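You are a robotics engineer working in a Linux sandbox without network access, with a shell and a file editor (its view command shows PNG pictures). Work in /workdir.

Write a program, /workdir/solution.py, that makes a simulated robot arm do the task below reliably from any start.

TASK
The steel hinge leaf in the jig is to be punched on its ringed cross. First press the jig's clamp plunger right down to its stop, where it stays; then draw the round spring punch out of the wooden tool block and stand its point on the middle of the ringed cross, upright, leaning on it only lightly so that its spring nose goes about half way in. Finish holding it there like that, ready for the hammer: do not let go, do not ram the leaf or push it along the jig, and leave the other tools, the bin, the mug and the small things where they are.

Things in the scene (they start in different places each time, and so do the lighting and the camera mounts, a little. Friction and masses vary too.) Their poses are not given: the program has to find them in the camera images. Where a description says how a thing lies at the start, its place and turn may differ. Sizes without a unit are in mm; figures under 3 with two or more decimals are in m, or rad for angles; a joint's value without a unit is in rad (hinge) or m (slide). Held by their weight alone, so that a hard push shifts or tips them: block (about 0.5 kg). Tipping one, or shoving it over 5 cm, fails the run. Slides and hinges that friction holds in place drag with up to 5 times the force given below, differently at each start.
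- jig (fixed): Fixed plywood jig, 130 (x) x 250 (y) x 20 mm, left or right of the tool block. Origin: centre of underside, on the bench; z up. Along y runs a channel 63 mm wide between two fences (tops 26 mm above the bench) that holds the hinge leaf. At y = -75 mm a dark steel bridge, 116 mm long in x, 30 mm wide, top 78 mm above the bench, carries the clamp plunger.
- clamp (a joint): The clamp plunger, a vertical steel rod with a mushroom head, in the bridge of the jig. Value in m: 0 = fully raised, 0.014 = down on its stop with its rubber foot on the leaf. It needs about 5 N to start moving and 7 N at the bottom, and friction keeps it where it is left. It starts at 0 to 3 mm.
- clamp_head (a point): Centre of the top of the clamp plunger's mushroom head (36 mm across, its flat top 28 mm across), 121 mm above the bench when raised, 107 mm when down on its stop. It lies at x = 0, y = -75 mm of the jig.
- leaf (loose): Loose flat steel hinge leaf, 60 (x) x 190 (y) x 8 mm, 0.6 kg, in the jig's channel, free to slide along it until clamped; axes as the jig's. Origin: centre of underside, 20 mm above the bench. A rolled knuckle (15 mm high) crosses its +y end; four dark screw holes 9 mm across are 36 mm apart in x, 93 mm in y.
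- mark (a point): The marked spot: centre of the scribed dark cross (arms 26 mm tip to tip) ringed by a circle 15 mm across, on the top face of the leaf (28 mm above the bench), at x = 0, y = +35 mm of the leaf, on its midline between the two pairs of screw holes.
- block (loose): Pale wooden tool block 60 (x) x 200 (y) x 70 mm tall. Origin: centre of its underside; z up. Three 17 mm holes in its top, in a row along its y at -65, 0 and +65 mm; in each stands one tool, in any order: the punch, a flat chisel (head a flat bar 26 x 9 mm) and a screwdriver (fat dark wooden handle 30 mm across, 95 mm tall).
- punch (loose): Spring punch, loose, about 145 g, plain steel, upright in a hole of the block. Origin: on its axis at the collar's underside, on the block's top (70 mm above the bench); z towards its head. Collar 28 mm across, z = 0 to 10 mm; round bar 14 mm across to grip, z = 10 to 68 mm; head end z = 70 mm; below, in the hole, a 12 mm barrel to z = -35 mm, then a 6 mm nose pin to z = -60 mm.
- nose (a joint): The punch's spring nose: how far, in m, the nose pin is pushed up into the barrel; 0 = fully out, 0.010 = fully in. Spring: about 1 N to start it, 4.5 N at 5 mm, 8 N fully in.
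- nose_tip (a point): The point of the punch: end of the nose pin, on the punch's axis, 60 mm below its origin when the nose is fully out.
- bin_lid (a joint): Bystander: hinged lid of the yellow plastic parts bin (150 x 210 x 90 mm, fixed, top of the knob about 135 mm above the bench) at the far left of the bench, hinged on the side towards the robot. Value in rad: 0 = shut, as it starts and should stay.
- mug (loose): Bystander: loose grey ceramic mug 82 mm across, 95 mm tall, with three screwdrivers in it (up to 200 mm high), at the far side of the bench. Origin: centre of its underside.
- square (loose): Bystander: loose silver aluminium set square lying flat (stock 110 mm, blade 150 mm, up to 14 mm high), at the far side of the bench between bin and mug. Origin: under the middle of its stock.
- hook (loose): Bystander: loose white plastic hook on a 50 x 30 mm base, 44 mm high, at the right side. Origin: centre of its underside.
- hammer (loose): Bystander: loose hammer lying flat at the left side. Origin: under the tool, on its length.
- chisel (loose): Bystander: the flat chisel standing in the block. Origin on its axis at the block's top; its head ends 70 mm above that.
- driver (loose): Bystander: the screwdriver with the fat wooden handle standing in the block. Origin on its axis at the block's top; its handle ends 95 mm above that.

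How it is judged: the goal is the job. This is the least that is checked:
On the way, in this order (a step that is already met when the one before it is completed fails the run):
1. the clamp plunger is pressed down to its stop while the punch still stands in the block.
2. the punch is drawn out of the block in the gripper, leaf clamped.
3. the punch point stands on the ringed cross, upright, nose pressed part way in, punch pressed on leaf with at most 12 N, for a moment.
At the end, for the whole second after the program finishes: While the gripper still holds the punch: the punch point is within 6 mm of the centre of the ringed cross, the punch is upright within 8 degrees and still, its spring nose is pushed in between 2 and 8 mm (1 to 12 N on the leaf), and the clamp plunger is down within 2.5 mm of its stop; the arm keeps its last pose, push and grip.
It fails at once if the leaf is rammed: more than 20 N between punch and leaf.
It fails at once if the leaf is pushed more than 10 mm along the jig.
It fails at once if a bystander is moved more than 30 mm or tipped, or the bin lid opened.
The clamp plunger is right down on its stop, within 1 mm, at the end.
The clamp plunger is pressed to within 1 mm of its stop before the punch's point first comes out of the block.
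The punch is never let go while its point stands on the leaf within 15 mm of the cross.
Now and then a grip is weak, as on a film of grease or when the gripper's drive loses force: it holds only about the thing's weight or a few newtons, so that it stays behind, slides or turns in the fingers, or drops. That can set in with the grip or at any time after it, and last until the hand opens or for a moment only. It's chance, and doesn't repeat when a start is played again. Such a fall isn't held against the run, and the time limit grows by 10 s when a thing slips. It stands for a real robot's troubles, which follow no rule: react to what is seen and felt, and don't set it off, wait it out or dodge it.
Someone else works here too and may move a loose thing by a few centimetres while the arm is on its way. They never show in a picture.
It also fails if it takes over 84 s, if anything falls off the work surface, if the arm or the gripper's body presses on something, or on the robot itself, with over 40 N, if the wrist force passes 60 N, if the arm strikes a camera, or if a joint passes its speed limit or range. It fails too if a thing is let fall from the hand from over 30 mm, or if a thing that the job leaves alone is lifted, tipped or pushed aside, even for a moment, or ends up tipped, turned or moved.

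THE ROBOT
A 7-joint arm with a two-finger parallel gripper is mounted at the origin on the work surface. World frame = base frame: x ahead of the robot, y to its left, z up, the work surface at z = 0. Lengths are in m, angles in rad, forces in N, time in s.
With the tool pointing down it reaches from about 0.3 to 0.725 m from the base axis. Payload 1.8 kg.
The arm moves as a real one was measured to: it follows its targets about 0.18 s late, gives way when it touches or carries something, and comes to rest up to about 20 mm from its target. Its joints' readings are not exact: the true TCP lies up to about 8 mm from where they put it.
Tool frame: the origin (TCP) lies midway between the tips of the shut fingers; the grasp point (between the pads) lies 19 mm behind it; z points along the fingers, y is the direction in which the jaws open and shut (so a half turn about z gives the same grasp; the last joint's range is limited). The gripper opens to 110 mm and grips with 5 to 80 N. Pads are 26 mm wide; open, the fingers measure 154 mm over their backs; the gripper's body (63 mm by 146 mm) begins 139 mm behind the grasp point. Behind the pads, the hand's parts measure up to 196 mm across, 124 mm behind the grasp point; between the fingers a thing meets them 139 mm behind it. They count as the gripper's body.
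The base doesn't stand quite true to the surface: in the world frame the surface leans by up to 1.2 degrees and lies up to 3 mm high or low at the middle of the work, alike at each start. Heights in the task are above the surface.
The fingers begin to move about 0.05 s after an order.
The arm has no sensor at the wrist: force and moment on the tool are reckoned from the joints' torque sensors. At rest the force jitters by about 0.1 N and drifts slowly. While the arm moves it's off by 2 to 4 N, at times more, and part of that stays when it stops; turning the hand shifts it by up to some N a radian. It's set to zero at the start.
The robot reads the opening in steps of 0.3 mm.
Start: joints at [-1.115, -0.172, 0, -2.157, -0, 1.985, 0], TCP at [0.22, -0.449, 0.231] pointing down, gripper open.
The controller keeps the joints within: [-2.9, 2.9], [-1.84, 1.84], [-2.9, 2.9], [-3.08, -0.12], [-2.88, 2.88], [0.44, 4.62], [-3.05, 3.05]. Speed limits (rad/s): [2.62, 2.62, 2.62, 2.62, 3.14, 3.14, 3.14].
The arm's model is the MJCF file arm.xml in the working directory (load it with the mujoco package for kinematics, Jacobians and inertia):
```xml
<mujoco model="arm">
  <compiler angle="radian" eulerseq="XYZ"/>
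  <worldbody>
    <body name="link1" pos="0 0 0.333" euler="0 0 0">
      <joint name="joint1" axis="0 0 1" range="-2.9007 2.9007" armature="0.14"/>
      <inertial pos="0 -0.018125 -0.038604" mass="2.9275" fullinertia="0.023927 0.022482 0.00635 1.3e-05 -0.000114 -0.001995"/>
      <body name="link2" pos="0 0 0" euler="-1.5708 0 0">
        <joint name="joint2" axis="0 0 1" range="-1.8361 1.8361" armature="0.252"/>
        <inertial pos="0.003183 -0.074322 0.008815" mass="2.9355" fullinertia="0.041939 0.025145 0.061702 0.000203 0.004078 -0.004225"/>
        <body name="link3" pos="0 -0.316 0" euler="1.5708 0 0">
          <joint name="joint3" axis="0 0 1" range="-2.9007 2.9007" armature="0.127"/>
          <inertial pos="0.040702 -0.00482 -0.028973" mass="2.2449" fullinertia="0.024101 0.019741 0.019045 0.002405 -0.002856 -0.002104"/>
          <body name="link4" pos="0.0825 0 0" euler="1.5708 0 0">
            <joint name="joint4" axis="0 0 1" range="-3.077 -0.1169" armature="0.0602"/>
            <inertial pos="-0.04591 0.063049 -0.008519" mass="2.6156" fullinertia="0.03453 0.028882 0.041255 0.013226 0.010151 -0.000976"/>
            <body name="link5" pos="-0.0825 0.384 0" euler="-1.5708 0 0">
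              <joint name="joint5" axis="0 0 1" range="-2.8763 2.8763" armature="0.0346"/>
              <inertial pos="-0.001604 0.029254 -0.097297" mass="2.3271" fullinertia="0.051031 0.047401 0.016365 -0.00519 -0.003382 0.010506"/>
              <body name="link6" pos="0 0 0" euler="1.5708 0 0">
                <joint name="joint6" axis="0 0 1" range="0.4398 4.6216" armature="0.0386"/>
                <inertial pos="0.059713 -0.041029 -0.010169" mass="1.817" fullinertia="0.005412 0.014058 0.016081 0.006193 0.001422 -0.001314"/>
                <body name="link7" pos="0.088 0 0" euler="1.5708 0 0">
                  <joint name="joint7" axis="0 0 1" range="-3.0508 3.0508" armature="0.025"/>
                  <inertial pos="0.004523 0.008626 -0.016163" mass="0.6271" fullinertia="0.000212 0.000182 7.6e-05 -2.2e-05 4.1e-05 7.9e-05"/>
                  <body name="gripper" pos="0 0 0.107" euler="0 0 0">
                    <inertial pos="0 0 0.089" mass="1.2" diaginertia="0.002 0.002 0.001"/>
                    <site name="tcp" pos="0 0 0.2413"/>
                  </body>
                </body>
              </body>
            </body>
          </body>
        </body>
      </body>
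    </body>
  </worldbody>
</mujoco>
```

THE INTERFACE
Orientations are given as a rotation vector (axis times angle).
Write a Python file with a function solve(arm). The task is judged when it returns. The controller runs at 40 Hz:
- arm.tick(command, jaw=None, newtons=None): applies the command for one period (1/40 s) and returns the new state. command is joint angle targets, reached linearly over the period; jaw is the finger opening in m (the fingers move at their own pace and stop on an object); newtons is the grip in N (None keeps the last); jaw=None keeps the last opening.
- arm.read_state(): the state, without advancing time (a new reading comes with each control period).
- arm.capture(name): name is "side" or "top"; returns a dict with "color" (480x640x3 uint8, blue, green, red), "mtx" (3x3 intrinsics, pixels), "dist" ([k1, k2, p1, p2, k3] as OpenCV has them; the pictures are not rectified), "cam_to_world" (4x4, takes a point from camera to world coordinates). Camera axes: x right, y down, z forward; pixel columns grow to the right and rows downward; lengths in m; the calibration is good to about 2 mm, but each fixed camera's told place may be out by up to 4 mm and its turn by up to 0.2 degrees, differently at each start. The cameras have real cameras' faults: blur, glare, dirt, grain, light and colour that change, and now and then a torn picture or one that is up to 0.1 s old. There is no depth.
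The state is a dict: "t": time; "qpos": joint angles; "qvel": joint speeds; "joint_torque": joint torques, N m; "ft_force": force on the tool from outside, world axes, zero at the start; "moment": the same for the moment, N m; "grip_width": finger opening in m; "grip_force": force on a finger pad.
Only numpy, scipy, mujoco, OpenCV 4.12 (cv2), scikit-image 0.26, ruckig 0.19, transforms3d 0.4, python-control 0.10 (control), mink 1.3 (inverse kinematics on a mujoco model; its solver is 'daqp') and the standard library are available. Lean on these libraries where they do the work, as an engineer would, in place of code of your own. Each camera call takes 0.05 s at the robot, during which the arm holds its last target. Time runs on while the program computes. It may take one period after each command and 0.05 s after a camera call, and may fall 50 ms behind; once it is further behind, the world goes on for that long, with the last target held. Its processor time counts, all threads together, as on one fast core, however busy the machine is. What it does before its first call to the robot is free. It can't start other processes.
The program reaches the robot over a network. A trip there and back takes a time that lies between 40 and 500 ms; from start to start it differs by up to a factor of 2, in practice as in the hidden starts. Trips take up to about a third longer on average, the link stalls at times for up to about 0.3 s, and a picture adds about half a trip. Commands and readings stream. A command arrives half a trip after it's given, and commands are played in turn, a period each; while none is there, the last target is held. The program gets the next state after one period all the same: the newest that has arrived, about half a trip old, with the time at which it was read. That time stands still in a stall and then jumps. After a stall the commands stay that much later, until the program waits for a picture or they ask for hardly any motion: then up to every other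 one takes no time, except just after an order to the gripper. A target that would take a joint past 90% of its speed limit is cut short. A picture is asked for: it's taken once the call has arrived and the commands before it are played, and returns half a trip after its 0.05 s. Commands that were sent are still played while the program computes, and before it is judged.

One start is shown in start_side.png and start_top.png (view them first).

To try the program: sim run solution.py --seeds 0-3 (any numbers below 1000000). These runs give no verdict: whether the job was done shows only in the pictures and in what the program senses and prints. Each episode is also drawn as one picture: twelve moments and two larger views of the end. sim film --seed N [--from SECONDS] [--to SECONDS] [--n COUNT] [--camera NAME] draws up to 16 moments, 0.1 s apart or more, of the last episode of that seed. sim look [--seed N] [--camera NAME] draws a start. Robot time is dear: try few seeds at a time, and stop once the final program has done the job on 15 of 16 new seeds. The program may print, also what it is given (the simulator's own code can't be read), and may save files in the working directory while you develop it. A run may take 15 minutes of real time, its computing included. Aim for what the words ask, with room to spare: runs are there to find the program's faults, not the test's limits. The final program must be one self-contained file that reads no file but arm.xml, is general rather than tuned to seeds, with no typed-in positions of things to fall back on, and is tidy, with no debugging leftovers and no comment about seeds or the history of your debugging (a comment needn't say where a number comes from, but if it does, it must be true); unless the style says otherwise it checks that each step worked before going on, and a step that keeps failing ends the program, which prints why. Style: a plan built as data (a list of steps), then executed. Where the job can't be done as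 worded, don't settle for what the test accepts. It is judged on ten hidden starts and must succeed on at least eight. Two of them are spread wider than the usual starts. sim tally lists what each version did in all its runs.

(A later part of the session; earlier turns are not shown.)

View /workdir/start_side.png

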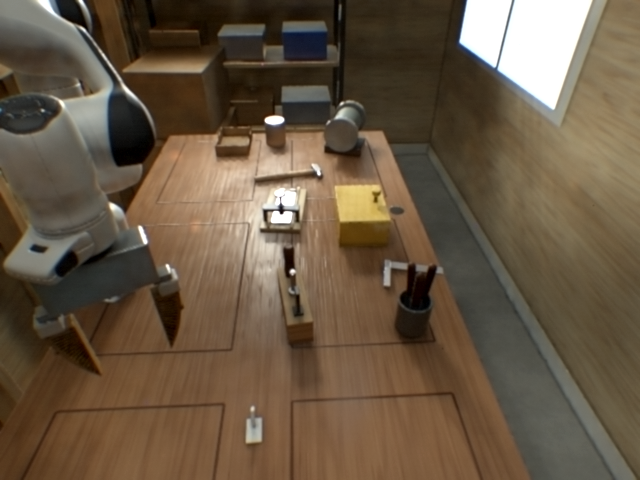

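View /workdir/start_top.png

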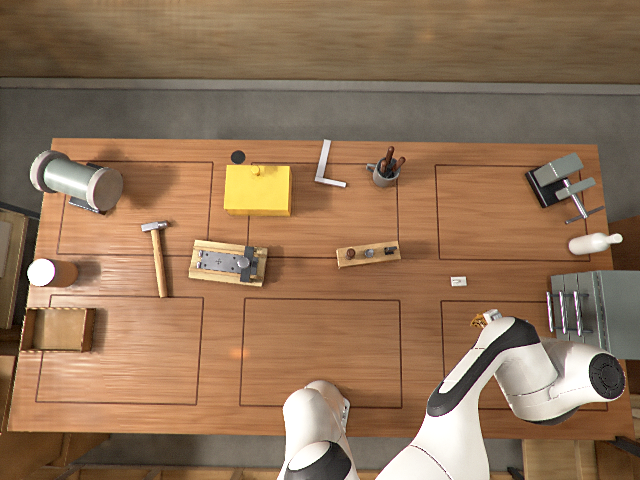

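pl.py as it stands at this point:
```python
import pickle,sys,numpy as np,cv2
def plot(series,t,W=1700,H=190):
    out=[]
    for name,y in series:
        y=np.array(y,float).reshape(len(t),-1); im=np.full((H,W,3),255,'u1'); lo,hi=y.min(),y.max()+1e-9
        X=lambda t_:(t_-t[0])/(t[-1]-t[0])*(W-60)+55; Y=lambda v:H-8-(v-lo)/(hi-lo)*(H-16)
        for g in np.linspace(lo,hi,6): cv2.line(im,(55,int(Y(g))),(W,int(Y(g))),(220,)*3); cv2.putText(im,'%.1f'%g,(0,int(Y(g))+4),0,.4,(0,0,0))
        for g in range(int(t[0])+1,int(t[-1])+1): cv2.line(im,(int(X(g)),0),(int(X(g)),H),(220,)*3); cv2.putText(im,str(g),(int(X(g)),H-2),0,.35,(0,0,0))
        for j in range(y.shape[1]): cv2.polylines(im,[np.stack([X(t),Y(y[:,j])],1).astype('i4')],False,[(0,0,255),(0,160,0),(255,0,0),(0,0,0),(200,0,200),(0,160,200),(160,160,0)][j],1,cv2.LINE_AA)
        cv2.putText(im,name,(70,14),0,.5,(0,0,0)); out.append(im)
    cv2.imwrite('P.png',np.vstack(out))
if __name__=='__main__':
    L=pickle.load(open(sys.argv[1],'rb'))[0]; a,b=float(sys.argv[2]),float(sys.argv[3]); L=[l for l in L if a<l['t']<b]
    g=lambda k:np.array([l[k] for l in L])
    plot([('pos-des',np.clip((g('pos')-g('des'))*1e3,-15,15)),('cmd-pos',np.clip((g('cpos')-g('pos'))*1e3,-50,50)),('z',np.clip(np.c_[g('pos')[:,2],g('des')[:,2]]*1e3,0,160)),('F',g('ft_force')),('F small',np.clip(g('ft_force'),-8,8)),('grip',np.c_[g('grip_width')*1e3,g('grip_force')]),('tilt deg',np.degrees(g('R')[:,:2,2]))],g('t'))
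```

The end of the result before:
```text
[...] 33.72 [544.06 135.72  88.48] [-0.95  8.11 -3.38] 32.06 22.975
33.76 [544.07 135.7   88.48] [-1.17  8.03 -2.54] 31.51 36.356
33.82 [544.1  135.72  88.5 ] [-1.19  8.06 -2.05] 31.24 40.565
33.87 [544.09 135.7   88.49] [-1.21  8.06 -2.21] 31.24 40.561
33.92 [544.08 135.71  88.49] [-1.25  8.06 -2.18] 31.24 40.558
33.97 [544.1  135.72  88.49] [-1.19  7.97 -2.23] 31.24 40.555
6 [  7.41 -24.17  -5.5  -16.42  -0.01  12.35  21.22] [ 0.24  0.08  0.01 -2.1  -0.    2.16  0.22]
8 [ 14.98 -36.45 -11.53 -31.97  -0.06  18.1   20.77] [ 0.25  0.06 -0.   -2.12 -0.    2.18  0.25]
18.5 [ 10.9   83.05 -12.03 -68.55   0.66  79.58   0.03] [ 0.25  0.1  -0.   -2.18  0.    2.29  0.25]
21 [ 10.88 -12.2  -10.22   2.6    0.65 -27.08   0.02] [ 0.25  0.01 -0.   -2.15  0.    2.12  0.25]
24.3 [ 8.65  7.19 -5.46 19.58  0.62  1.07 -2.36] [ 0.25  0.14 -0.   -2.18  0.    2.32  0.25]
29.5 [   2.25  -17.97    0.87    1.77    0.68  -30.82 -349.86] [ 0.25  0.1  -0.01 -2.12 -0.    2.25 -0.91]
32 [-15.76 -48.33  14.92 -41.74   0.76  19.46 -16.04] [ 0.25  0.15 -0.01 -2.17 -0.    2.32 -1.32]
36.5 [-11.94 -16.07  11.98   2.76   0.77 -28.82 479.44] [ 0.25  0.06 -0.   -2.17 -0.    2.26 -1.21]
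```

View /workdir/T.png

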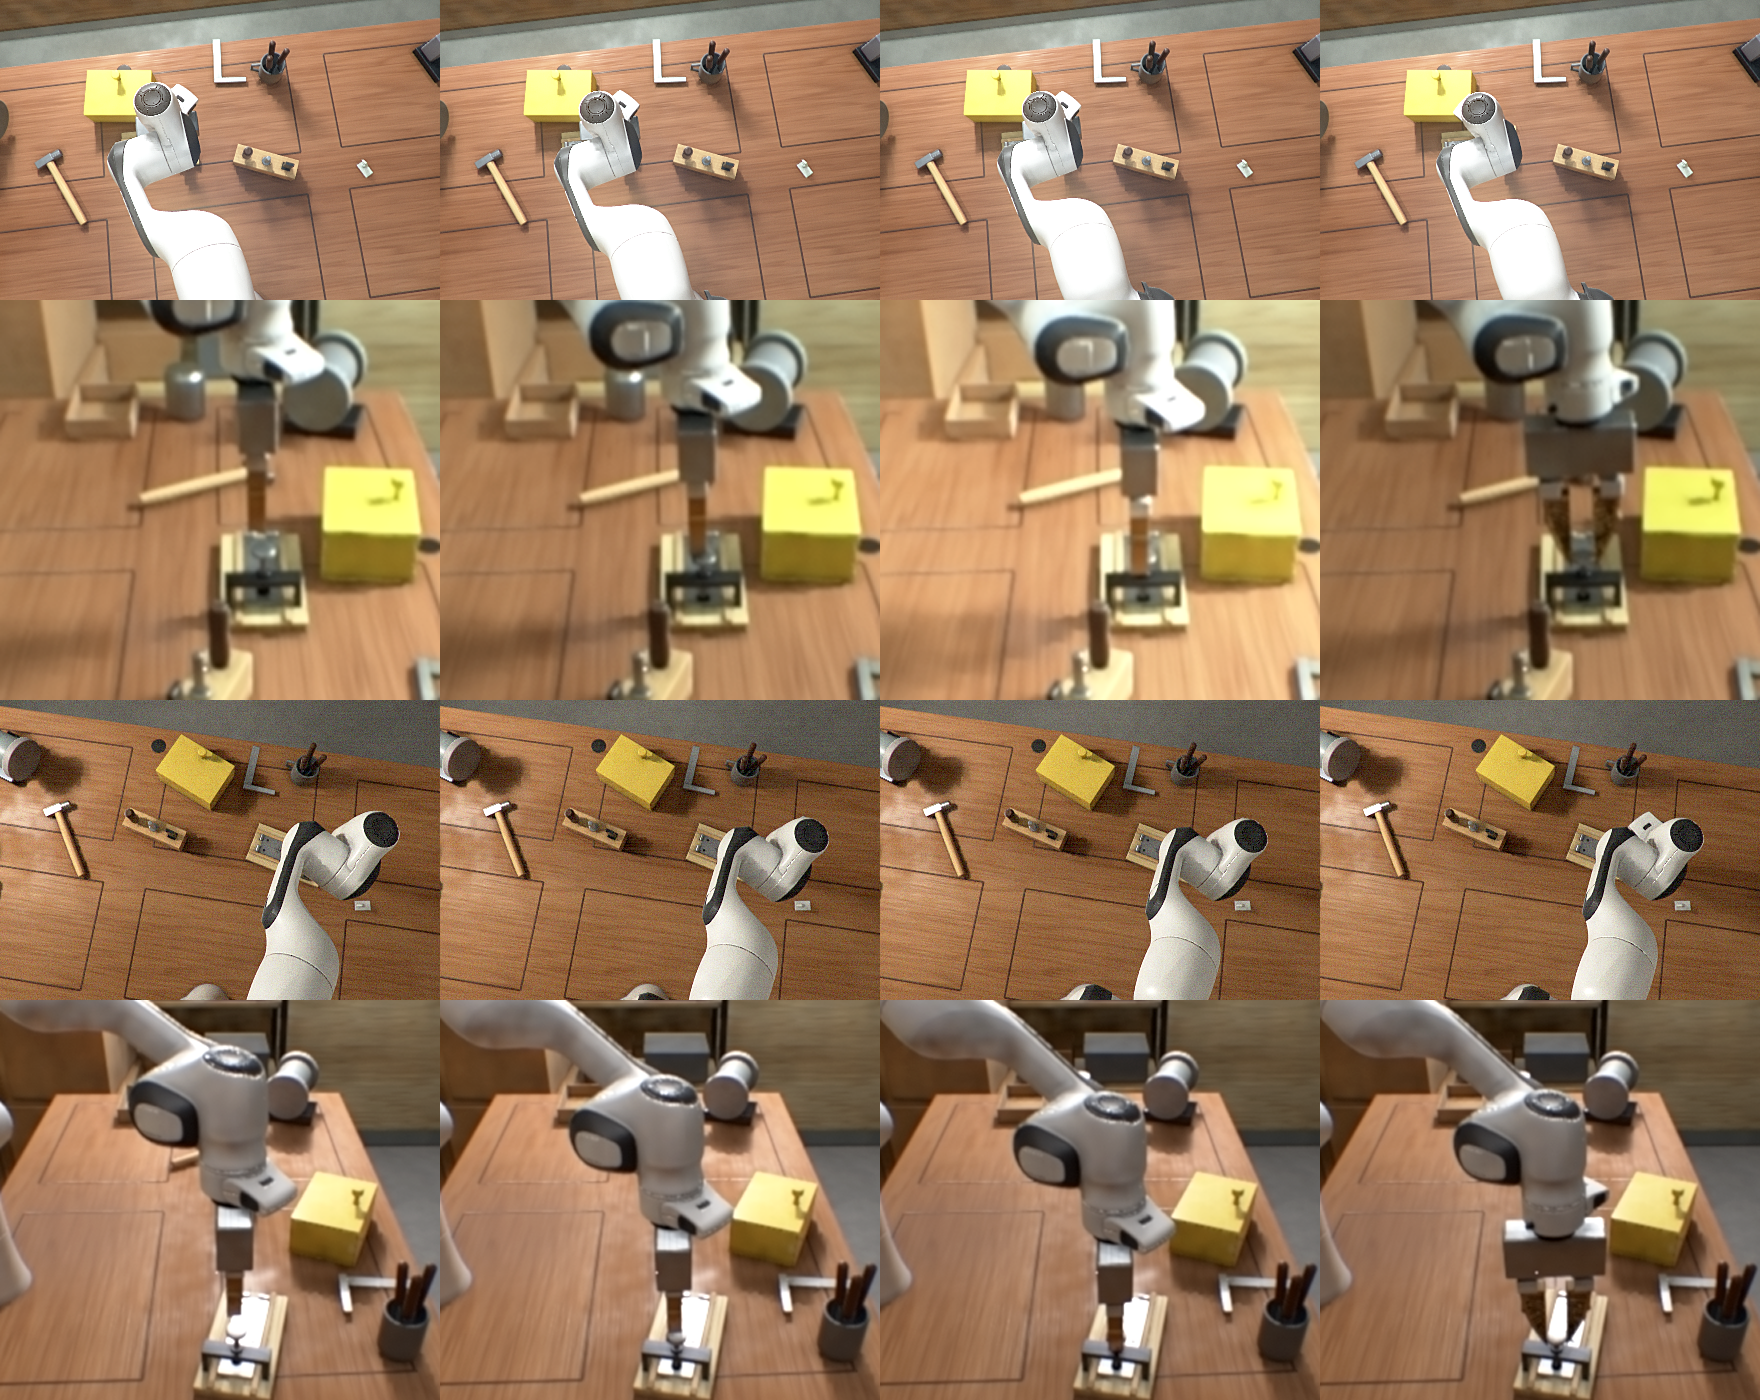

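```bash
cd /workdir; cat > idn.py <<'E'
import pickle,numpy as np,mujoco
from scipy.optimize import least_squares
exec(open('mot.py').read())
from pl import plot
np.set_printoptions(precision=3,suppress=True,linewidth=200)
k=Kin(); D=[]
for f in('a0','a1'):
    L,_=pickle.load(open(f'd/{f}.pkl','rb'))
    t=np.array([l['t'] for l in L]); print(np.unique(np.round(np.diff(t),3),return_counts=True))
    D.append(L)
Kq=np.array([40,30,50,25,35,25,10.]); Kx=np.array([400,400,400,15,15,15.])
L=D[0]; rows=[]
for i in range(4,len(L)-1):
    l=L[i]; J=k.jac(l['qpos']); K=np.diag(Kq)+J.T@np.diag(Kx)@J
    rows.append((l['t'],K@(L[i-2]['cmd']-l['qpos']),l['qvel']))
t=np.array([r[0] for r in rows]); T=np.array([r[1] for r in rows]); V=np.array([r[2] for r in rows])
plot([(f'j{j+1}',np.c_[np.clip(T[:,j],-4,4),np.clip(V[:,j]*40,-4,4)]) for j in range(7)],t)
E
python idn.py
```

View /workdir/P.png

```text
(array([0.   , 0.008, 0.017, 0.025, 0.033, 0.067, 0.075, 0.1  , 0.125, 0.267, 0.275, 0.4  ]), array([  9,   2, 348, 920, 345,   1,   1,   1,   1,   5,   2,   1]))
(array([0.   , 0.008, 0.017, 0.025, 0.033, 0.083, 0.092, 0.108, 0.117, 0.125, 0.15 , 0.175, 0.183, 0.192, 0.217, 0.258, 0.267, 0.275, 0.283, 0.292, 0.3  , 0.433, 0.508]), array([ 57,   3, 339, 878, 331,   1,   1,   1,   1,   1,   1,   1,   1,   1,   1,   2,   1,   1,   1,   1,   1,   1,   1]))
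```

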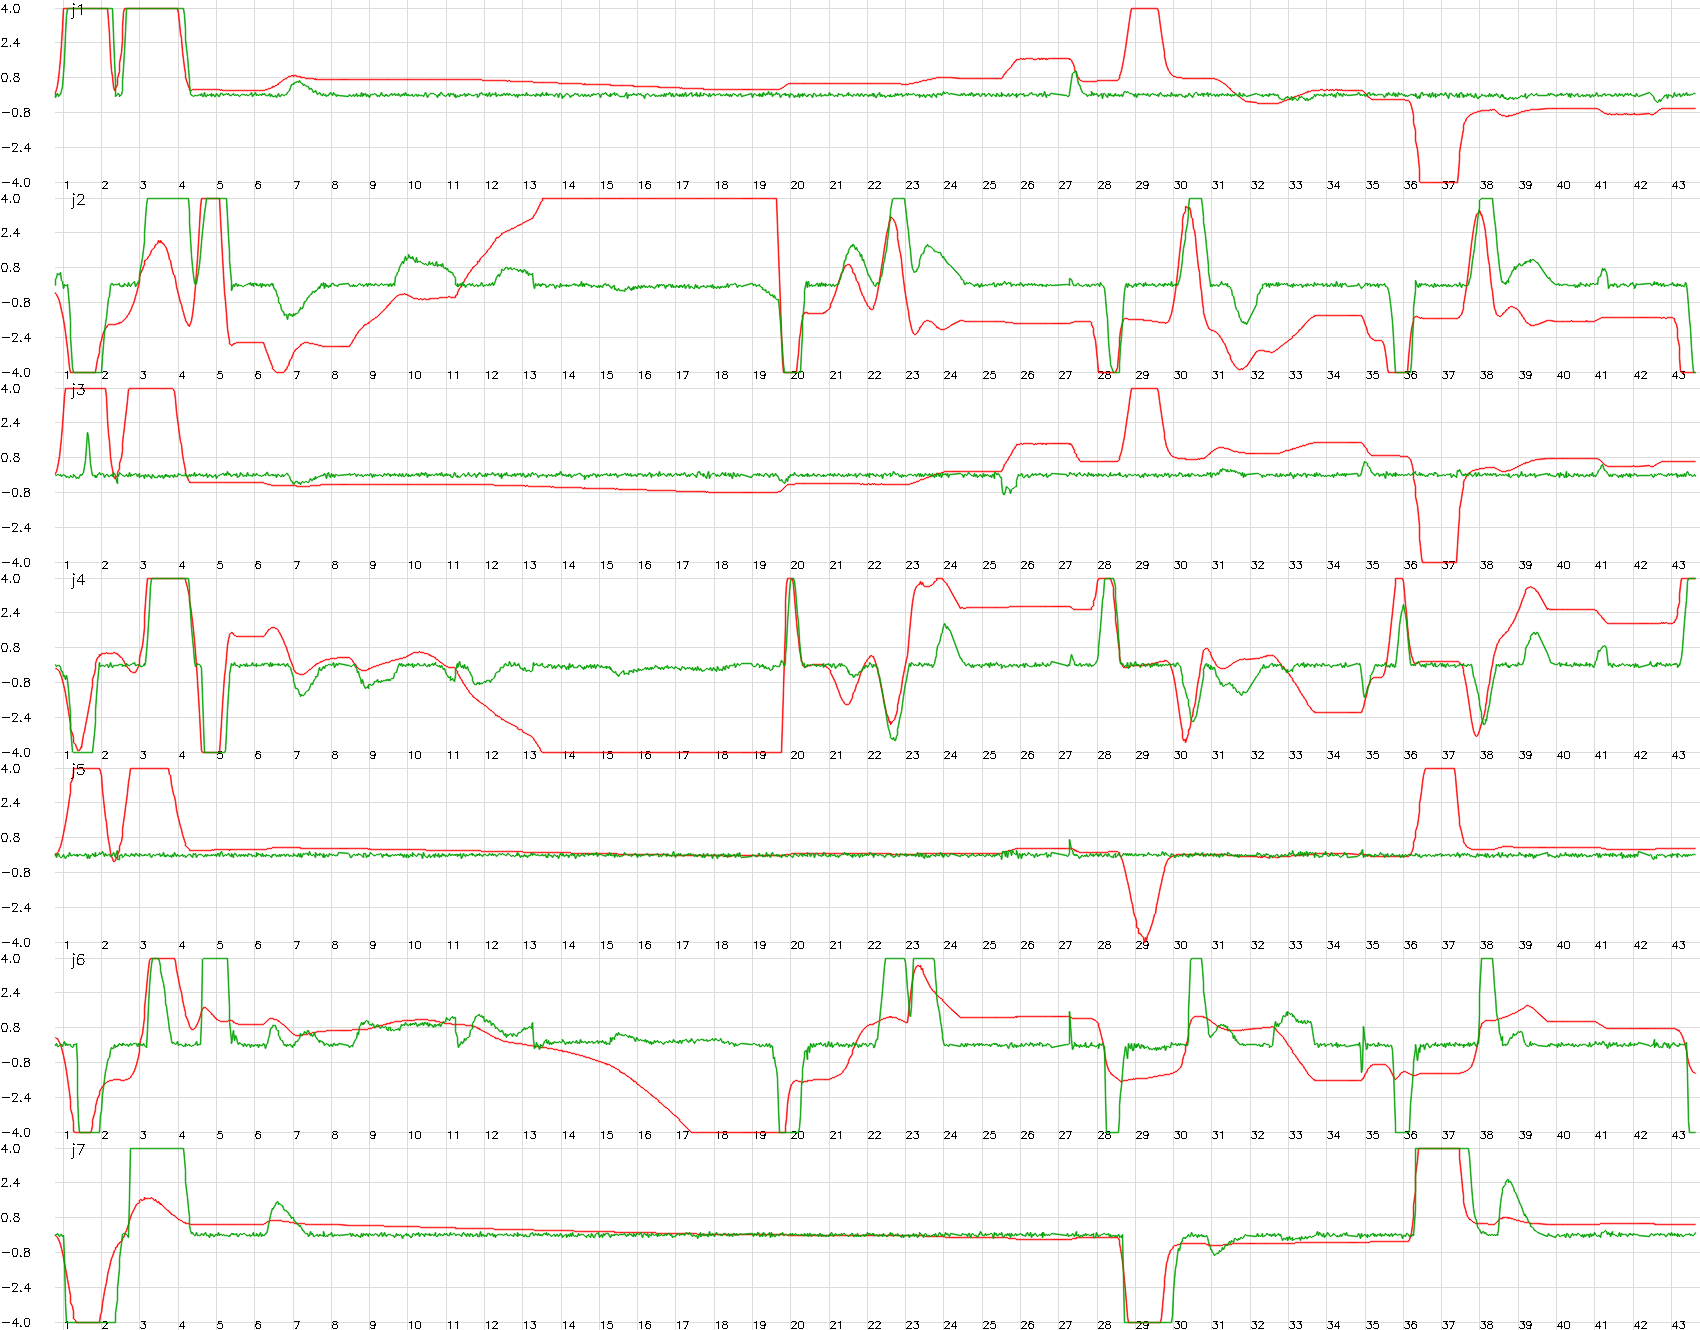

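```bash
cd /workdir; cat > idn.py <<'E'
import pickle,numpy as np,mujoco
from scipy.optimize import least_squares
exec(open('mot.py').read())
np.set_printoptions(precision=3,suppress=True,linewidth=200)
class Sim:
    def __init__(s,P,q0,lat=2):
        s.m=mujoco.MjModel.from_xml_path('arm.xml'); s.m.opt.gravity[:]=0; s.m.opt.timestep=DT/6; s.m.opt.integrator=3
        s.m.dof_frictionloss[:]=P['Fc']; s.m.dof_solimp[:,:2]=[.99,.999]; s.m.dof_solref[:]=[.01,1]; s.m.opt.noslip_iterations=3; s.m.dof_damping[:]=P['Dq']
        s.d=mujoco.MjData(s.m); s.d.qpos[:]=q0; s.P=P; s.Q=[q0.copy()]*lat; s.last=q0.copy(); s.J=np.zeros((6,7)); s.ext=lambda p:np.zeros(3); s.f=np.zeros(3); mujoco.mj_forward(s.m,s.d)
    def read_state(s): return dict(t=s.d.time,qpos=s.d.qpos.copy(),qvel=s.d.qvel.copy(),ft_force=s.f.copy(),grip_force=0,grip_width=0)
    def tick(s,c,jaw=None,newtons=None):
        s.Q.append(np.array(c)); c=s.Q.pop(0); P=s.P; J=s.J
        for i in range(6):
            qd=s.last+(c-s.last)*(i+1)/6; mujoco.mj_jacSite(s.m,s.d,J[:3],J[3:],0); e=qd-s.d.qpos; s.f=s.ext(s.d.site_xpos[0])
            s.d.qfrc_applied[:]=P['Kq']*e+J.T@(P['Kx']*(J@e)-P['Dx']*(J@s.d.qvel))+J[:3].T@s.f+J[2]*P['w']+P['b']
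            mujoco.mj_step(s.m,s.d)
        s.last=c; return s.read_state()
def mk(x):
    return dict(Kq=np.array([40,30,50,25,35,25,10.])*x[0],Kx=np.repeat([400*x[1],15*x[2]],3),Dq=np.array([4,6,5,5,3,2,1.])*x[3],Dx=np.repeat([37*x[4],2*x[5]],3),Fc=np.abs(x[6:13]),w=x[13],b=np.r_[0,x[14],0,x[15],0,x[16],0])
if __name__=='__main__':
    segs=[]
    for f in('a0','a1'):
        L,_=pickle.load(open(f'd/{f}.pkl','rb')); cur=[]
        for l in L:
            if l['grip_force']>0 or (cur and not .01<l['t']-cur[-1]['t']<.04):
                if len(cur)>60: segs.append(cur)
                cur=[]
            else: cur.append(l)
    print([len(s) for s in segs])
    def res(x,lat):
        r=[]
        for g in segs:
            s=Sim(mk(x),g[lat]['qpos'],lat); s.d.qvel[:]=g[lat]['qvel']; s.Q=[l['cmd'] for l in g[1:lat+1]]; s.last=g[0]['cmd']
            r+=[s.tick(l['cmd'])['qpos']-l['qpos'] for l in g[lat+1:]]
        return np.ravel(r)*1e3
    x=np.r_[np.ones(6),.6,.9,.6,1.2,.6,.9,.45,-4,0.1,0.1,0.1]
    for lat in(2,3):
        r=least_squares(lambda y:res(np.r_[y[0],1,y[1:]],lat),np.r_[x[0],x[2:]],diff_step=.02,loss='soft_l1',max_nfev=14); y=np.r_[r.x[0],1,r.x[1:]]
        print(lat,y,np.abs(r.fun.reshape(-1,7)).mean(0)); np.save(f'd/x{lat}.npy',y)
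E
time python idn.py
```

```text
[267, 109, 174, 139, 184, 301, 135, 87, 103, 72]
2 [ 0.589  1.     1.106  1.021  1.922  1.944  0.578  0.547  0.663 -0.146  0.203  0.745  0.339 -3.437 -0.451  1.032  0.512] [ 1.672  3.668  0.876  3.15   2.149  4.418 13.484]
3 [ 0.685  1.     2.239  0.987  1.562  3.644  0.783  0.751  0.883  0.329  1.979  0.873  0.645 -3.636 -0.248  0.856  0.42 ] [ 1.5    2.443  0.819  2.655  0.013  3.541 12.04 ]

real	1m34.043s
user	1m41.857s
sys	0m0.659s
```

```bash
cd /workdir; cat > idn2.py <<'E'
import pickle,numpy as np,mujoco
from scipy.signal import savgol_filter as sg, lfilter
exec(open('mot.py').read())
np.set_printoptions(precision=2,suppress=True,linewidth=220)
k=Kin(); Ls=[pickle.load(open(f'd/{f}.pkl','rb'))[0] for f in('a0','a1')]
for lat in(1,2,3,4,5):
 for tau in (1e-3,.05,.1):
  A=[];B=[]
  for L in Ls:
    t=np.array([l['t'] for l in L]); q=np.array([l['qpos'] for l in L]); v=np.array([l['qvel'] for l in L]); c=np.array([l['cmd'] for l in L])
    al=np.exp(-DT/tau); c=lfilter([1-al],[1,-al],c-c[0],axis=0)+c[0]
    a=sg(v,7,2,deriv=1,delta=DT,axis=0); v=sg(v,5,2,axis=0); dt=np.diff(t)
    for i in range(12,len(L)-6):
        if dt[i-10:i+5].max()>.04 or dt[i-10:i+5].min()<.01: continue
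        l=L[i]
        if l['grip_force']>0 and l['tag']!='press': continue
        J=k.jac(q[i]); M=np.zeros((7,7)); mujoco.mj_crb(k.m,k.d); mujoco.mj_forward(k.m,k.d); Ma=np.zeros(7); mujoco.mj_mulM(k.m,k.d,Ma,a[i]); e=c[i-lat]-q[i]
        P=J[:3].T@J[:3]; O=J[3:].T@J[3:]; I=np.eye(7)
        X=np.c_[I*e,P@e,O@e,-I*v[i],-P@v[i],-O@v[i],-I*np.sign(v[i]),J[2],I]
        y=Ma-J[2]*2*l['grip_force']
        for j in range(7):
            if abs(v[i,j])>.012: A.append(X[j]); B.append(y[j])
  A=np.array(A);B=np.array(B)
  # fix translational stiffness for scale
  y=B-A[:,7]*400; A2=np.delete(A,7,1); x0=np.r_[40,30,50,25,35,25,10,15,4,6,5,5,3,2,1,37,2,np.ones(7)*.7,0,np.zeros(7)]
  W=np.diag(.3/np.maximum(abs(x0),1))
  x=x0+np.linalg.lstsq(np.r_[A2,W],np.r_[y-A2@x0,x0*0],rcond=None)[0]
  print(lat,tau,'rms %.3f'%np.std(y-A2@x),'Kq',x[:7],'Kr',x[7:8],'D',x[8:17],'Fc',x[17:24],x[24:])
E
python idn2.py
```

```text
1 0.001 rms 0.644 Kq [-24.23   4.12 -14.15 -41.89  35.    27.02   9.69] Kr [-9.57] D [-5.08 -1.75  4.13 -7.08  3.    3.94  2.49 77.46 -2.47] Fc [-0.45  0.75 -0.25 -0.13  0.7   1.12  0.02] [ 4.14 -0.88  3.45  0.34 -3.09  0.   -0.1   0.08]
1 0.05 rms 0.552 Kq [-12.11  14.35 -15.16 -33.74  35.    29.38   6.85] Kr [-6.9] D [-2.55  0.67  3.74 -4.1   3.    3.57  1.7  64.96 -1.72] Fc [ 0.01  0.83 -0.3  -0.01  0.7   1.22  0.02] [ 2.27 -0.44  2.66  0.35 -2.23 -0.    0.11  0.08]
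1 0.1 rms 0.489 Kq [ -2.88  24.94 -27.82 -25.58  35.    29.7    3.23] Kr [-3.39] D [-1.23  2.21  3.36 -1.38  3.    2.54  0.88 48.19 -0.92] Fc [ 0.27  0.89 -0.48  0.08  0.7   1.25  0.01] [ 0.76 -0.12  2.06  0.32 -1.52 -0.    0.25  0.07]
2 0.001 rms 0.579 Kq [-14.77  10.98 -13.78 -36.37  35.    28.64   8.03] Kr [-8.05] D [-3.12 -0.02  3.82 -5.1   3.    3.77  2.02 70.01 -2.03] Fc [-0.11  0.8  -0.28 -0.05  0.7   1.18  0.02] [ 2.79 -0.54  2.87  0.36 -2.47 -0.    0.05  0.09]
2 0.05 rms 0.515 Kq [ -1.64  22.18 -14.47 -27.58  35.    30.46   4.72] Kr [-4.93] D [-0.94  2.17  3.49 -2.26  3.    3.2   1.26 56.78 -1.31] Fc [ 0.25  0.9  -0.3   0.07  0.7   1.27  0.02] [ 1.2  -0.19  2.24  0.35 -1.72  0.    0.22  0.09]
2 0.1 rms 0.486 Kq [  4.58  31.83 -33.18 -21.23  35.    28.98   1.94] Kr [-2.25] D [-0.66  2.98  3.07 -0.29  3.    1.99  0.67 40.31 -0.73] Fc [ 0.37  0.93 -0.57  0.14  0.7   1.24  0.01] [ 0.08  0.03  1.83  0.33 -1.19 -0.    0.32  0.08]
3 0.001 rms 0.533 Kq [ -4.05  18.76 -12.36 -30.12  35.    30.06   5.92] Kr [-6.11] D [-1.29  1.64  3.56 -3.12  3.    3.49  1.53 61.93 -1.58] Fc [ 0.17  0.87 -0.28  0.04  0.7   1.24  0.02] [ 1.62 -0.26  2.4   0.36 -1.92 -0.    0.18  0.09]
3 0.05 rms 0.504 Kq [  6.69  30.33 -15.91 -22.07  35.    30.58   3.09] Kr [-3.45] D [-0.05  3.41  3.21 -0.78  3.    2.69  0.95 48.47 -1.03] Fc [ 0.4   0.96 -0.34  0.15  0.7   1.29  0.01] [ 0.38 -0.01  1.97  0.35 -1.32 -0.    0.31  0.09]
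3 0.1 rms 0.506 Kq [  7.75  37.46 -43.6  -19.12  35.    27.08   1.73] Kr [-2.15] D [-0.82  3.24  2.72  0.26  3.    1.39  0.59 32.82 -0.65] Fc [ 0.39  0.95 -0.74  0.15  0.7   1.18  0.01] [-0.3   0.11  1.73  0.36 -0.99 -0.    0.36  0.07]
4 0.001 rms 0.512 Kq [  5.41  27.17 -11.97 -24.    35.    30.75   4.05] Kr [-4.39] D [-0.06  3.12  3.29 -1.39  3.    3.05  1.15 53.54 -1.23] Fc [ 0.36  0.94 -0.29  0.12  0.7   1.28  0.02] [ 0.68 -0.05  2.07  0.37 -1.47 -0.    0.28  0.09]
4 0.05 rms 0.521 Kq [  7.16  37.84 -23.17 -18.78  35.    29.28   2.87] Kr [-3.35] D [-0.33  4.17  2.86  0.06  3.    2.05  0.83 40.49 -0.92] Fc [ 0.41  1.   -0.46  0.19  0.7   1.25  0.01] [-0.12  0.08  1.84  0.38 -1.07  0.    0.37  0.09]
4 0.1 rms 0.541 Kq [  5.77  40.49 -60.16 -19.82  35.    24.22   2.5 ] Kr [-2.99] D [-1.49  2.93  2.3   0.35  3.    0.83  0.54 25.86 -0.61] Fc [ 0.34  0.92 -0.99  0.12  0.7   1.09  0.01] [-0.41  0.16  1.71  0.41 -0.93  0.    0.37  0.07]
5 0.001 rms 0.522 Kq [  7.1   35.5  -16.6  -19.63  35.    30.06   3.52] Kr [-3.99] D [-0.12  4.2   2.96 -0.25  3.    2.45  0.98 45.32 -1.07] Fc [ 0.4   1.   -0.37  0.18  0.7   1.27  0.01] [ 0.05  0.06  1.89  0.39 -1.15  0.    0.35  0.09]
5 0.05 rms 0.560 Kq [ -3.7   43.01 -39.05 -18.94  35.    26.65   4.01] Kr [-4.54] D [-1.55  4.24  2.4   0.22  3.    1.38  0.77 33.15 -0.86] Fc [ 0.3   1.01 -0.71  0.17  0.7   1.16  0.01] [-0.25  0.11  1.85  0.44 -0.99  0.    0.39  0.08]
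5 0.1 rms 0.584 Kq [  1.12  39.85 -82.01 -22.94  35.    20.86   3.72] Kr [-4.24] D [-2.26  2.09  1.85  0.22  3.    0.38  0.47 19.38 -0.52] Fc [ 0.28  0.85 -1.3   0.06  0.7   0.98  0.01] [-0.32  0.2   1.72  0.47 -0.96  0.    0.36  0.07]
```

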